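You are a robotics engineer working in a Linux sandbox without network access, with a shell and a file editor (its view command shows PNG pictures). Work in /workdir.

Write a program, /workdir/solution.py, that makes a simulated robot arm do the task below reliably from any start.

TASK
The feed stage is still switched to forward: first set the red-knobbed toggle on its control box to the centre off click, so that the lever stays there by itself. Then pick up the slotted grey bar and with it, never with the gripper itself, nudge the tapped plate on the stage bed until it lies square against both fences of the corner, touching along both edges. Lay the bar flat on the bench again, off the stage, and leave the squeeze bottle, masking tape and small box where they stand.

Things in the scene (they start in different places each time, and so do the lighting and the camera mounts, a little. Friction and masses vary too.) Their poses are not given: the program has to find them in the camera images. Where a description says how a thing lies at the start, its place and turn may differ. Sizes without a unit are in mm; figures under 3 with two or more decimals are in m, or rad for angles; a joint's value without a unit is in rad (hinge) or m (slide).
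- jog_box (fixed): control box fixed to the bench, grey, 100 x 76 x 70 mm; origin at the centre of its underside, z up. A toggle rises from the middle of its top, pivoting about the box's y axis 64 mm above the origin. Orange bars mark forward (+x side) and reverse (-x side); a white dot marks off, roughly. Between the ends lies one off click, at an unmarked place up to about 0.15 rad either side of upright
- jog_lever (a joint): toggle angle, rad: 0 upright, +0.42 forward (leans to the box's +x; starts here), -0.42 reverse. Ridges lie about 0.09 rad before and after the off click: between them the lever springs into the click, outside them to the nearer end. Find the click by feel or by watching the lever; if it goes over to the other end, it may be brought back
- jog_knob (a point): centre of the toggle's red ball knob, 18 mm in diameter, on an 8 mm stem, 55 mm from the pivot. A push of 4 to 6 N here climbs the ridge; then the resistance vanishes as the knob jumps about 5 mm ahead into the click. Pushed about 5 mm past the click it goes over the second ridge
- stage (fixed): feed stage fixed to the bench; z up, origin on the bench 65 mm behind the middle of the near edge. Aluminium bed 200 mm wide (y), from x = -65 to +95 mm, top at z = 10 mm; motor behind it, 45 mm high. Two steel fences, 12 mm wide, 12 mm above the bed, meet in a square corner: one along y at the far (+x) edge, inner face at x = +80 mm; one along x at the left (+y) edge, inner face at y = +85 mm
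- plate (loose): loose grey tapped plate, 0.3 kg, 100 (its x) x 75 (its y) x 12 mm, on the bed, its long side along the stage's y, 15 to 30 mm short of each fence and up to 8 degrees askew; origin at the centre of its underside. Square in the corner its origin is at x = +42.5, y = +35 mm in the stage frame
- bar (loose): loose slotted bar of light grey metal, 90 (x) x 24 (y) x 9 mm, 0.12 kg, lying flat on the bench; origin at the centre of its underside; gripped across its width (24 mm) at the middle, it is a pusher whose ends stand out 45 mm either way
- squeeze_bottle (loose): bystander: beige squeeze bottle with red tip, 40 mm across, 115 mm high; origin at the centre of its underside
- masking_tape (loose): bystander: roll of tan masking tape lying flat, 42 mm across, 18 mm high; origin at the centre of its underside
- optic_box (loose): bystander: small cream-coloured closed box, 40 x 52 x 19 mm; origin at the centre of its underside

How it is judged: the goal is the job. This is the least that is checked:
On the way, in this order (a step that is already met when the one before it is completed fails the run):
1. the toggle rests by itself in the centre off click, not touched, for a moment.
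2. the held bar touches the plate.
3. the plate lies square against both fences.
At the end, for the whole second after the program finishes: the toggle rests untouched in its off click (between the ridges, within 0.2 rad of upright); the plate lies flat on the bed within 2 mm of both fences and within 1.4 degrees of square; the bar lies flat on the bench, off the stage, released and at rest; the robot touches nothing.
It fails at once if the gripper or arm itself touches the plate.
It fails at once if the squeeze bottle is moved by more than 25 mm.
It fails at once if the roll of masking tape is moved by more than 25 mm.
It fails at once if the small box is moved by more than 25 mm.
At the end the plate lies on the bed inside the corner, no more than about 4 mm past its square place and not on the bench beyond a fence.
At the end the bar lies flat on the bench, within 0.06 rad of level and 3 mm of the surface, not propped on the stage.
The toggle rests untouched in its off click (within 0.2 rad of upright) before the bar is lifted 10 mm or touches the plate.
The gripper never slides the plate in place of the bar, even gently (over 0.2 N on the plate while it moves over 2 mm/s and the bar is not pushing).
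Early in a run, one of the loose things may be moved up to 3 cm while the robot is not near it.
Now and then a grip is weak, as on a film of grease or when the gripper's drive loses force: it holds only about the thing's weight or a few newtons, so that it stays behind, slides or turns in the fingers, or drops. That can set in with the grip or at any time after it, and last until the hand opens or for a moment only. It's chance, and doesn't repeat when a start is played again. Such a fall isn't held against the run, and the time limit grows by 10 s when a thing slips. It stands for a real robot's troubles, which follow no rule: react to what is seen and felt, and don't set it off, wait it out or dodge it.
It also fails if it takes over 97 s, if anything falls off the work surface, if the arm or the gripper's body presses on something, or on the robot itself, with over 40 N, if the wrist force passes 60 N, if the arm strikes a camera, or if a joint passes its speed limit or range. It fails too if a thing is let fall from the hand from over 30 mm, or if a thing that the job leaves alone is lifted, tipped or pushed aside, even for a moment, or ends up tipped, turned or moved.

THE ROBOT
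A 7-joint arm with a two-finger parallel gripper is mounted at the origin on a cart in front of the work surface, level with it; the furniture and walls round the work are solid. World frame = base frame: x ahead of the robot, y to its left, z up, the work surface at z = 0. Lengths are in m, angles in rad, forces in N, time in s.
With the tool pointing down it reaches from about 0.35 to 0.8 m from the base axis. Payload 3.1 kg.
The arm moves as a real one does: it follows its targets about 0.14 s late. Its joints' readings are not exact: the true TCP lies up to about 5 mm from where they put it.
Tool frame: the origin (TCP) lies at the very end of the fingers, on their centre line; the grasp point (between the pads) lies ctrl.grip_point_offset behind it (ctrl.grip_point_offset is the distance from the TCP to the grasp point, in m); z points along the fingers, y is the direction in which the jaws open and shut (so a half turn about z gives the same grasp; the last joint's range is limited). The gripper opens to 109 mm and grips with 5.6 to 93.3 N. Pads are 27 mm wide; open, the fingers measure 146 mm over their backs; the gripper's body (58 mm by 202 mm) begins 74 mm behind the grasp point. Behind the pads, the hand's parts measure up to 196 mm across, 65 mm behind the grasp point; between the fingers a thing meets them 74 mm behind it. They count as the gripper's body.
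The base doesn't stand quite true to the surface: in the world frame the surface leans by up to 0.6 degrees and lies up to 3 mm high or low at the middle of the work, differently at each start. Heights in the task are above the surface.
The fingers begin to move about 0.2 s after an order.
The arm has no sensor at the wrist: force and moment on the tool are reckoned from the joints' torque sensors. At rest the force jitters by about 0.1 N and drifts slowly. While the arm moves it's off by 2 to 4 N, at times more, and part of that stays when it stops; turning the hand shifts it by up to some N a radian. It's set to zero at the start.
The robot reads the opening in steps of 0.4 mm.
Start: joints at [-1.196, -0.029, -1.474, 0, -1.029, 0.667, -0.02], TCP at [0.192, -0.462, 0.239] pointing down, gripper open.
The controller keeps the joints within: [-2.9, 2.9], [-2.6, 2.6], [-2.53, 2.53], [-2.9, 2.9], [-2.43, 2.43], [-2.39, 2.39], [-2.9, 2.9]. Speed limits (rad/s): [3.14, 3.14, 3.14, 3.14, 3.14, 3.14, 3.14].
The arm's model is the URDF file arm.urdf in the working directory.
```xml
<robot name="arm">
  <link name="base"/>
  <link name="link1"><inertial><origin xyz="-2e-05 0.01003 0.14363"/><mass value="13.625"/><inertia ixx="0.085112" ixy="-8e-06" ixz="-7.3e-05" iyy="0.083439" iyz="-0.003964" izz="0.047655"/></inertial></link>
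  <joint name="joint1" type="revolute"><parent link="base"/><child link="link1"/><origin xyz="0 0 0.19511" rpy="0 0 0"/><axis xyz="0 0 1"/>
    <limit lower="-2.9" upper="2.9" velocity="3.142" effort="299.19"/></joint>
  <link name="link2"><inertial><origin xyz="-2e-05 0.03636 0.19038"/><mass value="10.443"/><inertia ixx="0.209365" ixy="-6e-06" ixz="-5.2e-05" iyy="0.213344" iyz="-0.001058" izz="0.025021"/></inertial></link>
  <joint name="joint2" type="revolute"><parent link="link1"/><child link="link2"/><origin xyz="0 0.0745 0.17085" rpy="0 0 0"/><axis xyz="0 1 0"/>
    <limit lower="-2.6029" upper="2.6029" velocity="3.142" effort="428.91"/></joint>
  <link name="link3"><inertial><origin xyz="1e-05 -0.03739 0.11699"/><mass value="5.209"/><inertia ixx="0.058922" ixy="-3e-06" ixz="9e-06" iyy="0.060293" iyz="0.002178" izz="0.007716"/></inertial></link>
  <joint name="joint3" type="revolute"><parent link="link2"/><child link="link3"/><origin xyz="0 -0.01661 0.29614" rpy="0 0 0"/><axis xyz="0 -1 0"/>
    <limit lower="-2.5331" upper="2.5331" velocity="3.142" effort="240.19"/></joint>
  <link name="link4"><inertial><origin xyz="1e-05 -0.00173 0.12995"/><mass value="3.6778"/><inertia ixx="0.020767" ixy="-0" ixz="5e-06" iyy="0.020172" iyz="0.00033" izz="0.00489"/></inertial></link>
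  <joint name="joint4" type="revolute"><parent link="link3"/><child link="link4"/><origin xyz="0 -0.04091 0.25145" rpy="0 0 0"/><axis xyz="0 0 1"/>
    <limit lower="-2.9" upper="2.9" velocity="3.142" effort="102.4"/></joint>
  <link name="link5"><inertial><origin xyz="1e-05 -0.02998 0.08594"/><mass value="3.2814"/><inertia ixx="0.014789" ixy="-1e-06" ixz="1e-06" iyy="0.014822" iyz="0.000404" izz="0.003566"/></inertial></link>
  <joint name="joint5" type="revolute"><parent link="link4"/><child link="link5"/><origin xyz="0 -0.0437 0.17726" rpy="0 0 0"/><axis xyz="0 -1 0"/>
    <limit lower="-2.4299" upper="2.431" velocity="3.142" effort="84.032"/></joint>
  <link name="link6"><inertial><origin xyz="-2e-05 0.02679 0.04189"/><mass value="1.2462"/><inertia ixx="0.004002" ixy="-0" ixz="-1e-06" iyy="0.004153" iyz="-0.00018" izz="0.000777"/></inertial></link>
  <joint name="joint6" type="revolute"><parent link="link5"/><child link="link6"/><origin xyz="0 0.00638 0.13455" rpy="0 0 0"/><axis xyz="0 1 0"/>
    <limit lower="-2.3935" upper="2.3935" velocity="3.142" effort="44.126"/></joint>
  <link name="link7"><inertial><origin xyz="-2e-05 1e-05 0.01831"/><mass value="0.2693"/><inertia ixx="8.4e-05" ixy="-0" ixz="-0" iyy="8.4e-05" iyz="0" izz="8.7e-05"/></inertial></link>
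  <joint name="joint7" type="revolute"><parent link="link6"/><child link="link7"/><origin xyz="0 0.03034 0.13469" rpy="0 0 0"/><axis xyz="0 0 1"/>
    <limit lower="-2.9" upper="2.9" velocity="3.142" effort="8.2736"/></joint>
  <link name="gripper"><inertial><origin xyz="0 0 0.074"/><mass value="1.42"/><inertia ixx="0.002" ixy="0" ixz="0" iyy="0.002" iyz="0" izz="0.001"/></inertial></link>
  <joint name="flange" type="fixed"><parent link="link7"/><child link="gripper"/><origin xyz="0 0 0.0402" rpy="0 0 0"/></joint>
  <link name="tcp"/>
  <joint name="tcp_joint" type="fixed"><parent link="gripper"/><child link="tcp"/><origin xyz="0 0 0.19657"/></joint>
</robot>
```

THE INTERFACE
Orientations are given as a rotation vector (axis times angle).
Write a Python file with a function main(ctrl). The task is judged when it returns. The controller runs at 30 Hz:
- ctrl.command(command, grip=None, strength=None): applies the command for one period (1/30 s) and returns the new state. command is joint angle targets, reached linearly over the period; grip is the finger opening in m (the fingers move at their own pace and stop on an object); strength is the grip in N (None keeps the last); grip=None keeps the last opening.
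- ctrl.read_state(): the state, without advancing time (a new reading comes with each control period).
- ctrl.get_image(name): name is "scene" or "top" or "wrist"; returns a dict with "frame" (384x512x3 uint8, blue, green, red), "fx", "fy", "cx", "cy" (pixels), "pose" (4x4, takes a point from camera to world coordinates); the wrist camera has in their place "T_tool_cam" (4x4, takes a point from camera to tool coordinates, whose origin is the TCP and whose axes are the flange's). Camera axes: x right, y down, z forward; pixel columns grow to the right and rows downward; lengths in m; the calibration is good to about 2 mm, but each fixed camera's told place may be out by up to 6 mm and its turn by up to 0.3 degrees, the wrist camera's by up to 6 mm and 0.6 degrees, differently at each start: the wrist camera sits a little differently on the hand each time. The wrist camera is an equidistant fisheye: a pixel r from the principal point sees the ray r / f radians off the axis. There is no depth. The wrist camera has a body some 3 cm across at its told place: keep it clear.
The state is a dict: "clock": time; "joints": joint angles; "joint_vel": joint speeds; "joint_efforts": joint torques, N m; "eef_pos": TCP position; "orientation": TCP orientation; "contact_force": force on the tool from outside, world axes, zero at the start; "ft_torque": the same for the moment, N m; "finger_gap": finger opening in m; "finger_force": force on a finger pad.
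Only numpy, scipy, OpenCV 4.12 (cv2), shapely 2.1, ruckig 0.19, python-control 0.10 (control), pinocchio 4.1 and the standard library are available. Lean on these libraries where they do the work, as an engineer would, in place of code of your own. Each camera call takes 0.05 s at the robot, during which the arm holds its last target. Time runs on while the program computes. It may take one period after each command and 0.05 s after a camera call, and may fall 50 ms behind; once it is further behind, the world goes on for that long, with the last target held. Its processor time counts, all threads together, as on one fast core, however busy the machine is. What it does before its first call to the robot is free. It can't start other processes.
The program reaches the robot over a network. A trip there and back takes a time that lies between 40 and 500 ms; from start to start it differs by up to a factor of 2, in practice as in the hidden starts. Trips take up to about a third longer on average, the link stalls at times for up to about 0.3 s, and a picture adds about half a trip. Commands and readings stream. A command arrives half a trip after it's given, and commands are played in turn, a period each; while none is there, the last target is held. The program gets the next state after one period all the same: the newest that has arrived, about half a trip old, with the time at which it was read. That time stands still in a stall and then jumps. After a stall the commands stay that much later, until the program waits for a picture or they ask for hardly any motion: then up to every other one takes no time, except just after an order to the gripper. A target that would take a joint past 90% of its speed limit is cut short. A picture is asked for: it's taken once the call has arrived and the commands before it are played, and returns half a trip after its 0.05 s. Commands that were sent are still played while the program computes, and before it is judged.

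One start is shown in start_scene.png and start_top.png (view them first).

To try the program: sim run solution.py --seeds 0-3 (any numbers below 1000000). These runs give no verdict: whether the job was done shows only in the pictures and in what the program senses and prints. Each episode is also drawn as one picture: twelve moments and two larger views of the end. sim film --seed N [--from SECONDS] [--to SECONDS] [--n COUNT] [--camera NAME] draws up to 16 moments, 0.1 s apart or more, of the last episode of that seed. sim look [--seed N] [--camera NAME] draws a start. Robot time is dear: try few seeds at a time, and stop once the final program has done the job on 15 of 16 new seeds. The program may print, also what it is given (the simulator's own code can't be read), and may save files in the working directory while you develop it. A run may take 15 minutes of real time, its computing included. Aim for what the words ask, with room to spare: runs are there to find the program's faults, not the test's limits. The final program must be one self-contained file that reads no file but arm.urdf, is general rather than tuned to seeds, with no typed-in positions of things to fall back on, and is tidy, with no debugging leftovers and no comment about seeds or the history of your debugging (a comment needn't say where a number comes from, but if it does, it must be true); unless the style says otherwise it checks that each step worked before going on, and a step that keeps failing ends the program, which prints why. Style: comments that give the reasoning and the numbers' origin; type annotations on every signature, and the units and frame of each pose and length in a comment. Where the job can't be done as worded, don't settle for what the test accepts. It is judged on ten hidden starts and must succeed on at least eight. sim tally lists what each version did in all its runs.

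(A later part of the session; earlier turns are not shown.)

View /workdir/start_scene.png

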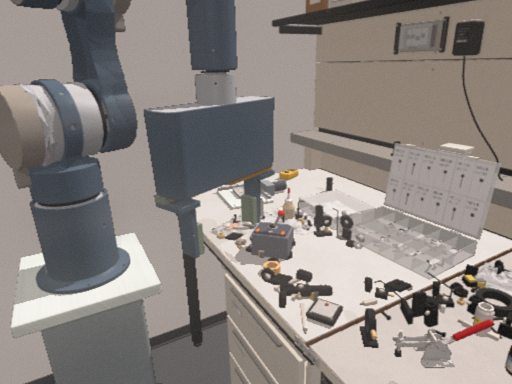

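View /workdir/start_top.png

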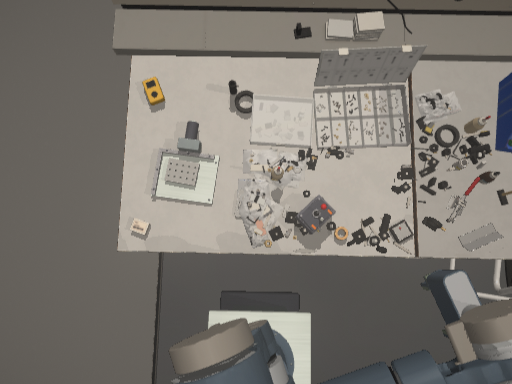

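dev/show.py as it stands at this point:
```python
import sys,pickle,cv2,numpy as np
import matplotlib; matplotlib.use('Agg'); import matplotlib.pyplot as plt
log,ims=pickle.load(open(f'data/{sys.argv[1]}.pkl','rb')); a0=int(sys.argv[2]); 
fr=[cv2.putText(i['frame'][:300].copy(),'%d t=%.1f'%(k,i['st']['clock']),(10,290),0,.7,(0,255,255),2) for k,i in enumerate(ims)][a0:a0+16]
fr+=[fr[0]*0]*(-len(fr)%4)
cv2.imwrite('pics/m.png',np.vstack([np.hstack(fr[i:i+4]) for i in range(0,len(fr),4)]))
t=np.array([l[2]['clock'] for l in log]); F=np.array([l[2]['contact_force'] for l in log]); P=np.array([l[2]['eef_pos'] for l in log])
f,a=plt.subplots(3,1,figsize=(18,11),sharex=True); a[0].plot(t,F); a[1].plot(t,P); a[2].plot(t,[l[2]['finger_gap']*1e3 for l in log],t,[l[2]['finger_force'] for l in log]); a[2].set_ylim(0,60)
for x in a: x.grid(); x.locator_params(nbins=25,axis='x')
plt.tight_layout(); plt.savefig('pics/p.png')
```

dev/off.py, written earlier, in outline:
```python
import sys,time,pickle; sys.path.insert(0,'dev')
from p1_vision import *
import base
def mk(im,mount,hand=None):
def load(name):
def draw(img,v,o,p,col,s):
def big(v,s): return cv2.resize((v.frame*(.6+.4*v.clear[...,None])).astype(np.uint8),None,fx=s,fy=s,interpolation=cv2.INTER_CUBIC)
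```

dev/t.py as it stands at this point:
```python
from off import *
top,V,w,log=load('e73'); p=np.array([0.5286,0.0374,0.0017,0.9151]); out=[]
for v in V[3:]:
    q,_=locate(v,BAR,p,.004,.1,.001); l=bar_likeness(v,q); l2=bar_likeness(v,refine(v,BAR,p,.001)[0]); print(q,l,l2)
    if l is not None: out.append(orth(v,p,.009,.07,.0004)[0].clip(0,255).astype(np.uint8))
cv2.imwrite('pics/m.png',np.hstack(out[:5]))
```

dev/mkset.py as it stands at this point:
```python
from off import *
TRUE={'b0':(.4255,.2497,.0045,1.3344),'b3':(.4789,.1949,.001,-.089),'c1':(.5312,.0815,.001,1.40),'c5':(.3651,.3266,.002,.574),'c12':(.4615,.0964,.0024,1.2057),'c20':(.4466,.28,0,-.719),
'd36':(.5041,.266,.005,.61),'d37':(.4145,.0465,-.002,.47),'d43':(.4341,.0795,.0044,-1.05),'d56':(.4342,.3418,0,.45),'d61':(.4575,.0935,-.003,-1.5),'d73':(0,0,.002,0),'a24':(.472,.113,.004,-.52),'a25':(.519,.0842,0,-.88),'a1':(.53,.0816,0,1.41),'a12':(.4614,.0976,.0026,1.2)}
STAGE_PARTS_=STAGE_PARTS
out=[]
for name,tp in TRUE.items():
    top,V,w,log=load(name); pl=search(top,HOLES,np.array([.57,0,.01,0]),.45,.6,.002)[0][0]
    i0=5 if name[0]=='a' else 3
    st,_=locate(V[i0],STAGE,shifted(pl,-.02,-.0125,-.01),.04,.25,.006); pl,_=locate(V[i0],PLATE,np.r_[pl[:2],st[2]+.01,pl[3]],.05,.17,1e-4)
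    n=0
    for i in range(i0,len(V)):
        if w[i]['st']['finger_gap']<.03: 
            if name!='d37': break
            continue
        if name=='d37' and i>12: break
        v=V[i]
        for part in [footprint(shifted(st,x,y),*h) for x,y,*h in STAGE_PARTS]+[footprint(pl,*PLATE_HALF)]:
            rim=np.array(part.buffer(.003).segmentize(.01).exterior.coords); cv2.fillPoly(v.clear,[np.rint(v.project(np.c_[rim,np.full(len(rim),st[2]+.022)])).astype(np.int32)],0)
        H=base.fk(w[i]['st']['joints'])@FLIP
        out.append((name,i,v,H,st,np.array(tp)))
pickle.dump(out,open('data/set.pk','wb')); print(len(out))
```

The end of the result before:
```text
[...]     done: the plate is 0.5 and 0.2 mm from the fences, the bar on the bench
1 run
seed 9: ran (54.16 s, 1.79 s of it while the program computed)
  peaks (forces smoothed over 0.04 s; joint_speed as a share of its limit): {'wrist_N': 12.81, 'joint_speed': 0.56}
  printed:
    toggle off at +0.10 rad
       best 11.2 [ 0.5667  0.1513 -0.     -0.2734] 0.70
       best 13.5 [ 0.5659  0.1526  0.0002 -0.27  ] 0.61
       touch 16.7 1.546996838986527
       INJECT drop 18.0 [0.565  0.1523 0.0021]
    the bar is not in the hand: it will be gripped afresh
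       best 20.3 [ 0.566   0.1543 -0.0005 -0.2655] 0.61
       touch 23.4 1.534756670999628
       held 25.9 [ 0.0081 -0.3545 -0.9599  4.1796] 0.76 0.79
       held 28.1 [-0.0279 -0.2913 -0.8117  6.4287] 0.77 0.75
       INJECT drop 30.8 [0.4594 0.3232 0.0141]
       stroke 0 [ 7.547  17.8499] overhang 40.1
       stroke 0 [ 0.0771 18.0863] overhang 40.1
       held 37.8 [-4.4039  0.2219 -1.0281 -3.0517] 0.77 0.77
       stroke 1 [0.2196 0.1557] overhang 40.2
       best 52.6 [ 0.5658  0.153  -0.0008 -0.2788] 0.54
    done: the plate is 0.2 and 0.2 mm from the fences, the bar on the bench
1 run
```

```bash
cd /workdir; python dev/show.py f2 4; cat > dev/t.py <<'E'
from off import *
top,V,w,log=load('f2'); p=np.array([0.4057,0.2341,0.0008,-0.8518]); out=[]
for i,v in enumerate(V[3:12]):
    q,su=locate(v,BAR,p,.008,.1,.001); l=bar_likeness(v,q)
    H=base.fk(w[i+3]['st']['joints'])@FLIP; c=H[:3,3]+.03*H[:3,0]; h=v.eye[2]
    C=search(v,BAR_TOP,np.r_[c[:2],0.001,0],.7*h,np.pi/2,1.2*h/297,count=40)
    print(i+4,q,su,l,[(k,g.round(3),round(sc,2)) for k,(g,sc) in enumerate(C) if np.linalg.norm(g[:2]-p[:2])<.04][:2])
    if l is not None: out.append(orth(v,q,.009,.07,.0004)[0].clip(0,255).astype(np.uint8))
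cv2.imwrite('pics/p.png',np.hstack(out[:5]))
E
python dev/t.py
```

View /workdir/pics/m.png

View /workdir/pics/p.png

```text
4 [ 0.4056  0.2311  0.0008 -0.8819] 0.7034438963450625 None [(9, array([ 0.407,  0.228,  0.001, -0.817]), 0.35)]
5 [ 0.4055  0.2316  0.0019 -0.8509] 0.7932918488820179 0.03815616289462326 [(0, array([ 0.404,  0.232,  0.001, -0.817]), 0.59)]
6 [ 0.4053  0.2318  0.0003 -0.854 ] 0.7903299726124663 0.034392499454880654 [(0, array([ 0.407,  0.235,  0.001, -0.88 ]), 0.58), (35, array([ 0.386,  0.262,  0.001, -0.817]), 0.23)]
7 [ 0.4053  0.2343  0.0005 -0.8517] 0.8704876052092154 0.7340740385781471 [(0, array([ 0.405,  0.233,  0.001, -0.868]), 0.78), (13, array([ 0.431,  0.215,  0.001, -0.868]), 0.3)]
8 [ 0.4052  0.2342  0.0004 -0.852 ] 0.8228235641861367 0.7650377786535085 [(0, array([ 0.406,  0.234,  0.001, -0.868]), 0.81), (11, array([ 0.43 ,  0.218,  0.001, -0.827]), 0.31)]
9 [ 0.4054  0.234   0.0003 -0.8518] 0.8677365027409452 0.7402487289467907 [(0, array([ 0.405,  0.234,  0.001, -0.868]), 0.8), (12, array([ 0.43 ,  0.216,  0.001, -0.868]), 0.3)]
10 [ 0.4058  0.2345  0.0008 -0.8306] 0.6000889922024022 0.035615960707497736 [(0, array([ 0.405,  0.235,  0.001, -0.827]), 0.58), (9, array([ 0.425,  0.213,  0.001, -0.868]), 0.25)]
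11 [ 0.4062  0.232   0.002  -0.849 ] 0.7670447249033236 0.03675606284561758 [(0, array([ 0.405,  0.231,  0.001, -0.846]), 0.58), (32, array([0.377, 0.222, 0.001, 1.39 ]), 0.22)]
12 [ 0.4053  0.2319  0.0003 -0.8532] 0.8231286116671664 0.03353425841026251 [(0, array([ 0.409,  0.234,  0.001, -0.88 ]), 0.57)]
```

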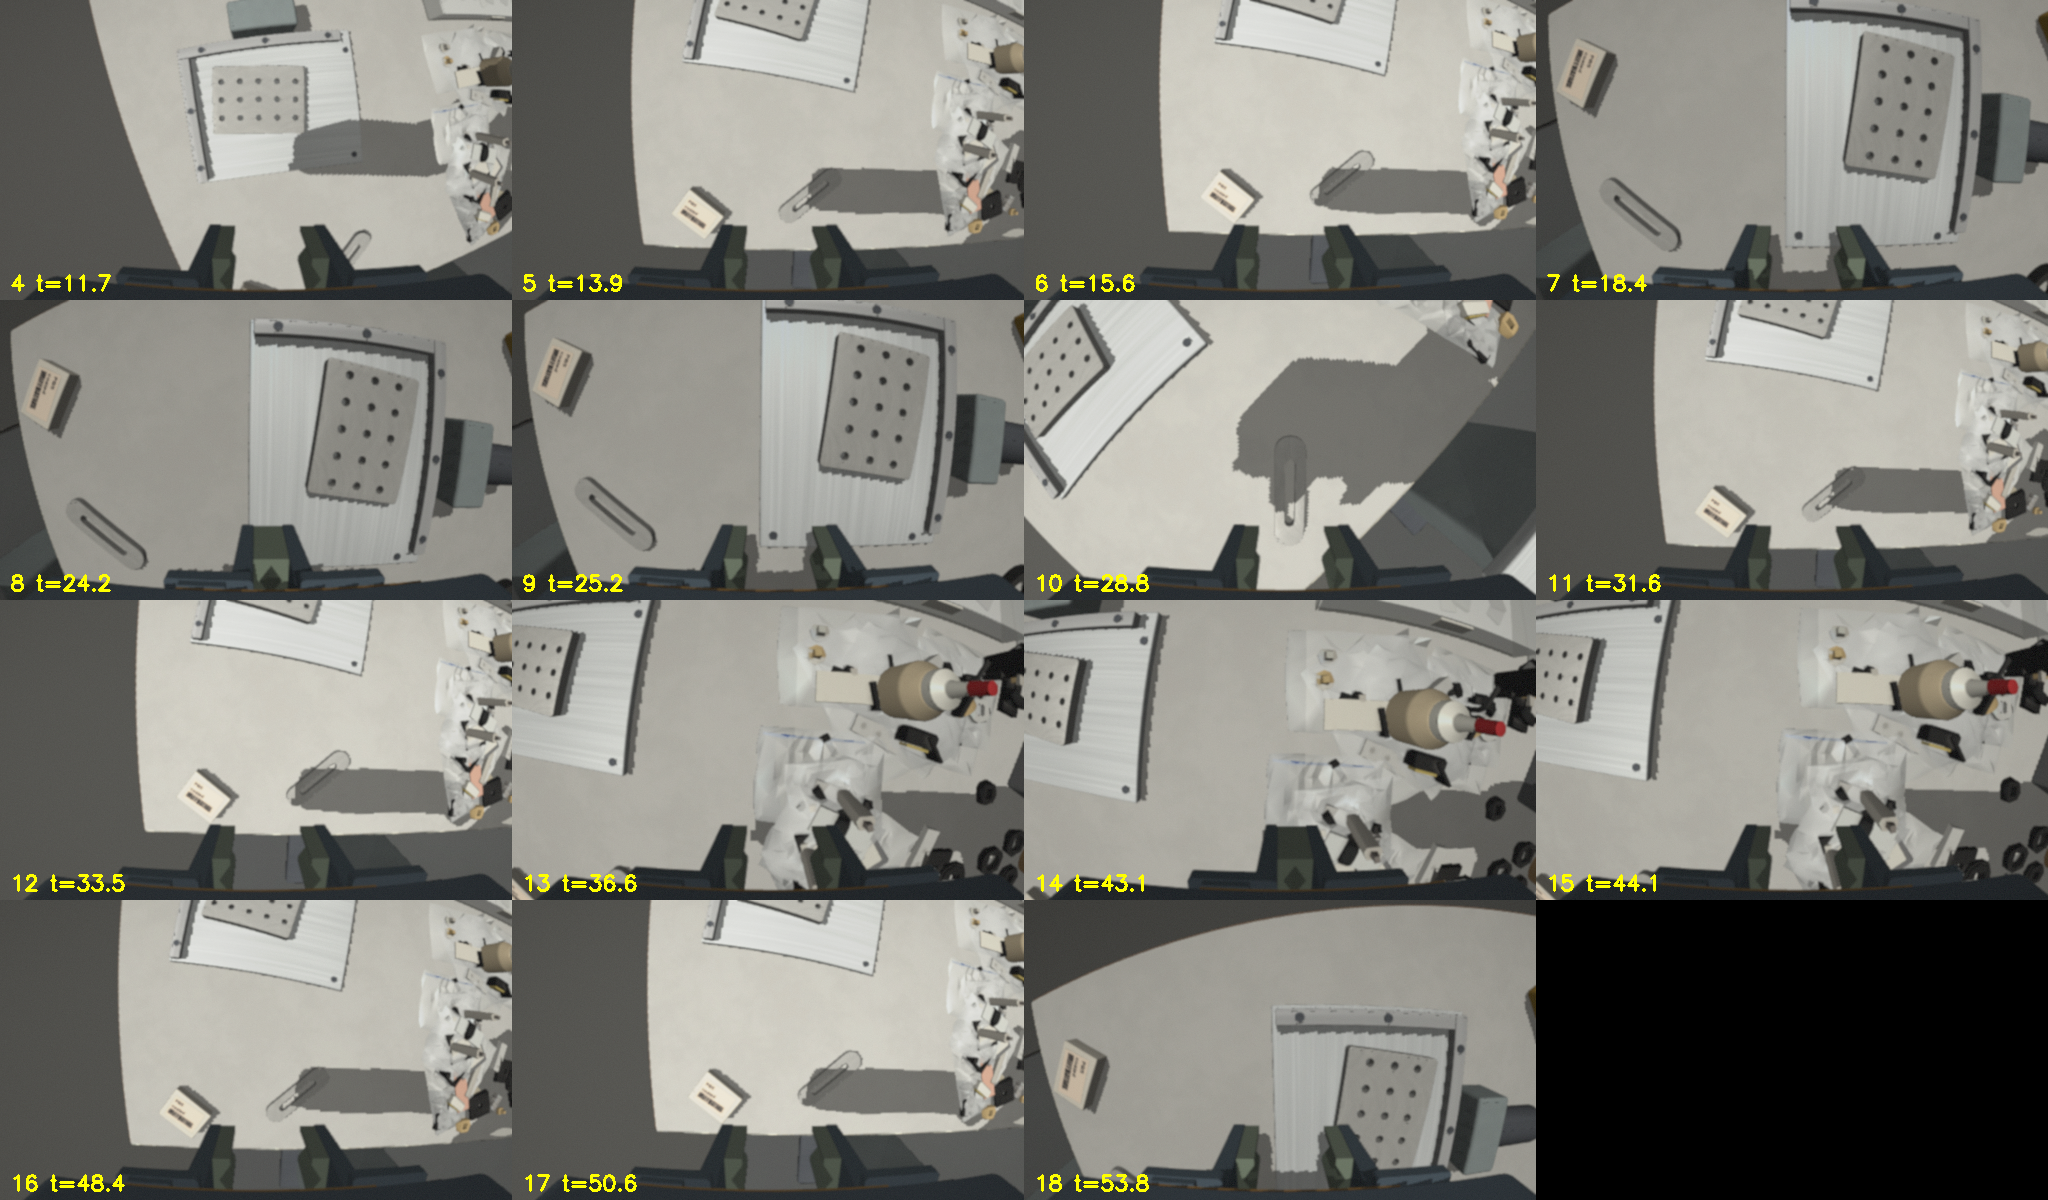

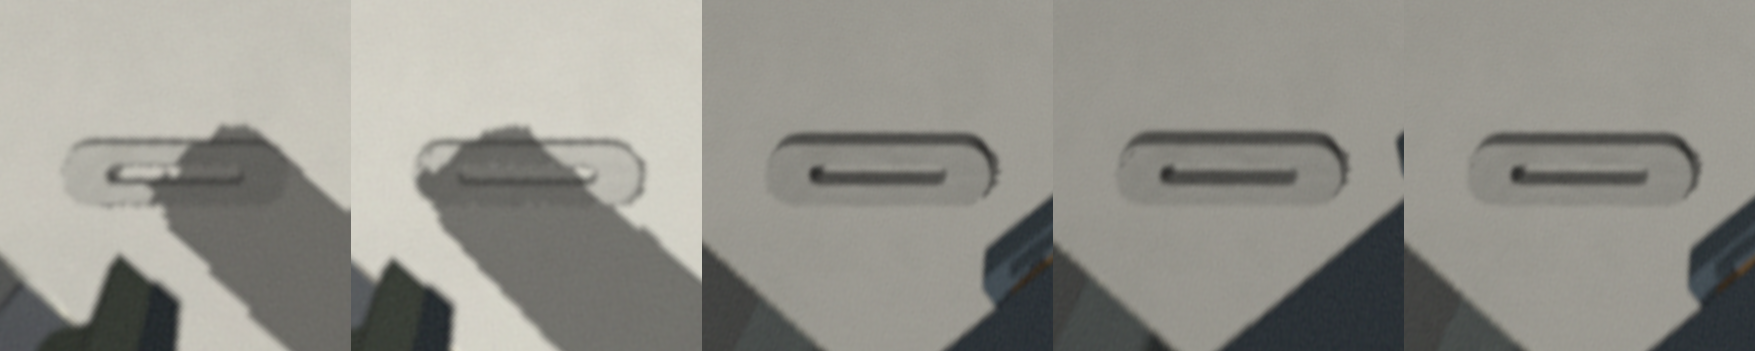

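```bash
cd /workdir; sed -i "s/^TRUE={/TRUE={'f2':(.4054,.233,.001,-.852),'f7':(.480,.1199,.0035,.05),'f9':(.566,.152,0,-.27),'e37':(.4145,.0465,-.002,.47),'e43':(.4341,.0795,.0044,-1.05),'e73':(.526,.039,.0015,.87),/; s/if name!='d37': break/if name not in ('d37','f2'): break/" dev/mkset.py; python dev/mkset.py
cat > dev/tb5.py <<'E'
from off import *
import os
S=pickle.load(open('data/set.pk','rb'))
def parts(view,bar):
    cell, half = np.linalg.norm(view.eye - bar[:3]) / view.focal[0], np.array([0.07, 0.035])
    xs, ys = np.meshgrid(*(np.arange(-h, h, cell) for h in half))
    pixels = view.project(to_world(bar, np.dstack([xs, ys, np.full_like(xs, BAR_HEIGHT)])))
    clear, grey, field = sample(view.clear, pixels), sample(view.frame, pixels).mean(2), edge_fields(view, pixels)[1]
    def read(patch, points):
        flat = to_local(bar, view.onto(to_world(bar, points), bar[2] + BAR_HEIGHT))[:, :2]
        return ndimage.map_coordinates(patch, ((flat + half) / cell).T[::-1], order=1, mode="nearest")
    outline = BAR.seen_from(to_local(bar, view.eye))
    rim=oval(45,12,9); out=np.c_[rim.tangents[:,1],-rim.tangents[:,0],0*rim.tangents[:,0]]
    face,sur=rim.points-.004*out, rim.points+.008*out-[0,0,.009]*(((to_local(bar,view.eye)-rim.points)*out).sum(1)>0)[:,None]
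    ok=(read(clear,face)>.99)&(read(clear,sur)>.99)
    if ok.mean()<.5: return None
    face,sur=face[ok],sur[ok]
    match = -(read(field, outline.points) * (outline.tangents[:, 0] - 1j * outline.tangents[:, 1]) ** 2).real
    x, y = outline.points[:, :2].T
    slot, curved = (np.abs(x) < 29 * MM) & (np.abs(y) < 5 * MM), np.abs(outline.tangents[:, 1]) > 0.35
    sides = sorted(match[~slot & ~curved & (y * k > 0)].mean() for k in (1, -1))
    end = max(match[~slot & curved & (x * k > 0)].mean() for k in (1, -1))
    shape = np.cbrt(np.prod(np.maximum([np.dot(sides, [0.3, 0.7]), match[slot & ~curved].mean(), end], 0)))
    a,b=read(grey,face)+1,read(grey,sur)+1
    lit=np.percentile(view.frame[view.clear > 0], 80)
    return shape,np.percentile(np.abs(np.log(a/b)),50),min(np.percentile(a,25),np.percentile(b,25))/lit,np.percentile(read(ndimage.gaussian_filter(np.abs(field), 3 * MM / cell), BAR_SURROUND), 30)
R=[];L=[]
for name,i,v,H,st,tp in S:
    c=H[:3,3]+.03*H[:3,0]; h=v.eye[2]-st[2]
    for g,sc in search(v,BAR_TOP,np.r_[c[:2],st[2],0],.7*h,np.pi/2,1.2*h/297,count=18):
        if not .33<np.hypot(*g[:2])<.82: continue
        p,su=locate(v,BAR,g,.008,.1,.001); f=parts(v,p); d=np.linalg.norm(p[:2]-tp[:2])
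        if f and f[0]>.2: R.append((*f,su,sc,0 if d<.007 else 1 if d<.06 else 2)); L.append((name,i,p))
R=np.array(R); pickle.dump((R,L),open('data/R.pk','wb'))
import matplotlib; matplotlib.use('Agg'); import matplotlib.pyplot as plt
f,a=plt.subplots(2,3,figsize=(18,12)); a=a.ravel()
for ax,k,n in zip(a,(1,2,3,4,5),('tone','darkest','busy','support','score')):
    for c,col in ((2,'r.'),(1,'y.'),(0,'go')): ax.plot(R[R[:,-1]==c,k],R[R[:,-1]==c,0],col); ax.set_xlabel(n); ax.grid(True)
M=R[:,0]/(1+(R[:,1]/.35)**2)*np.minimum(R[:,2]/.42,1)**2*(1-.4*R[:,3])
for c,col in ((2,'r.'),(1,'y.'),(0,'go')): a[5].plot(R[R[:,-1]==c,4],M[R[:,-1]==c],col); a[5].grid(True)
plt.tight_layout(); plt.savefig('pics/p.png')
E
python dev/tb5.py
```

View /workdir/pics/p.png

```text
90
```

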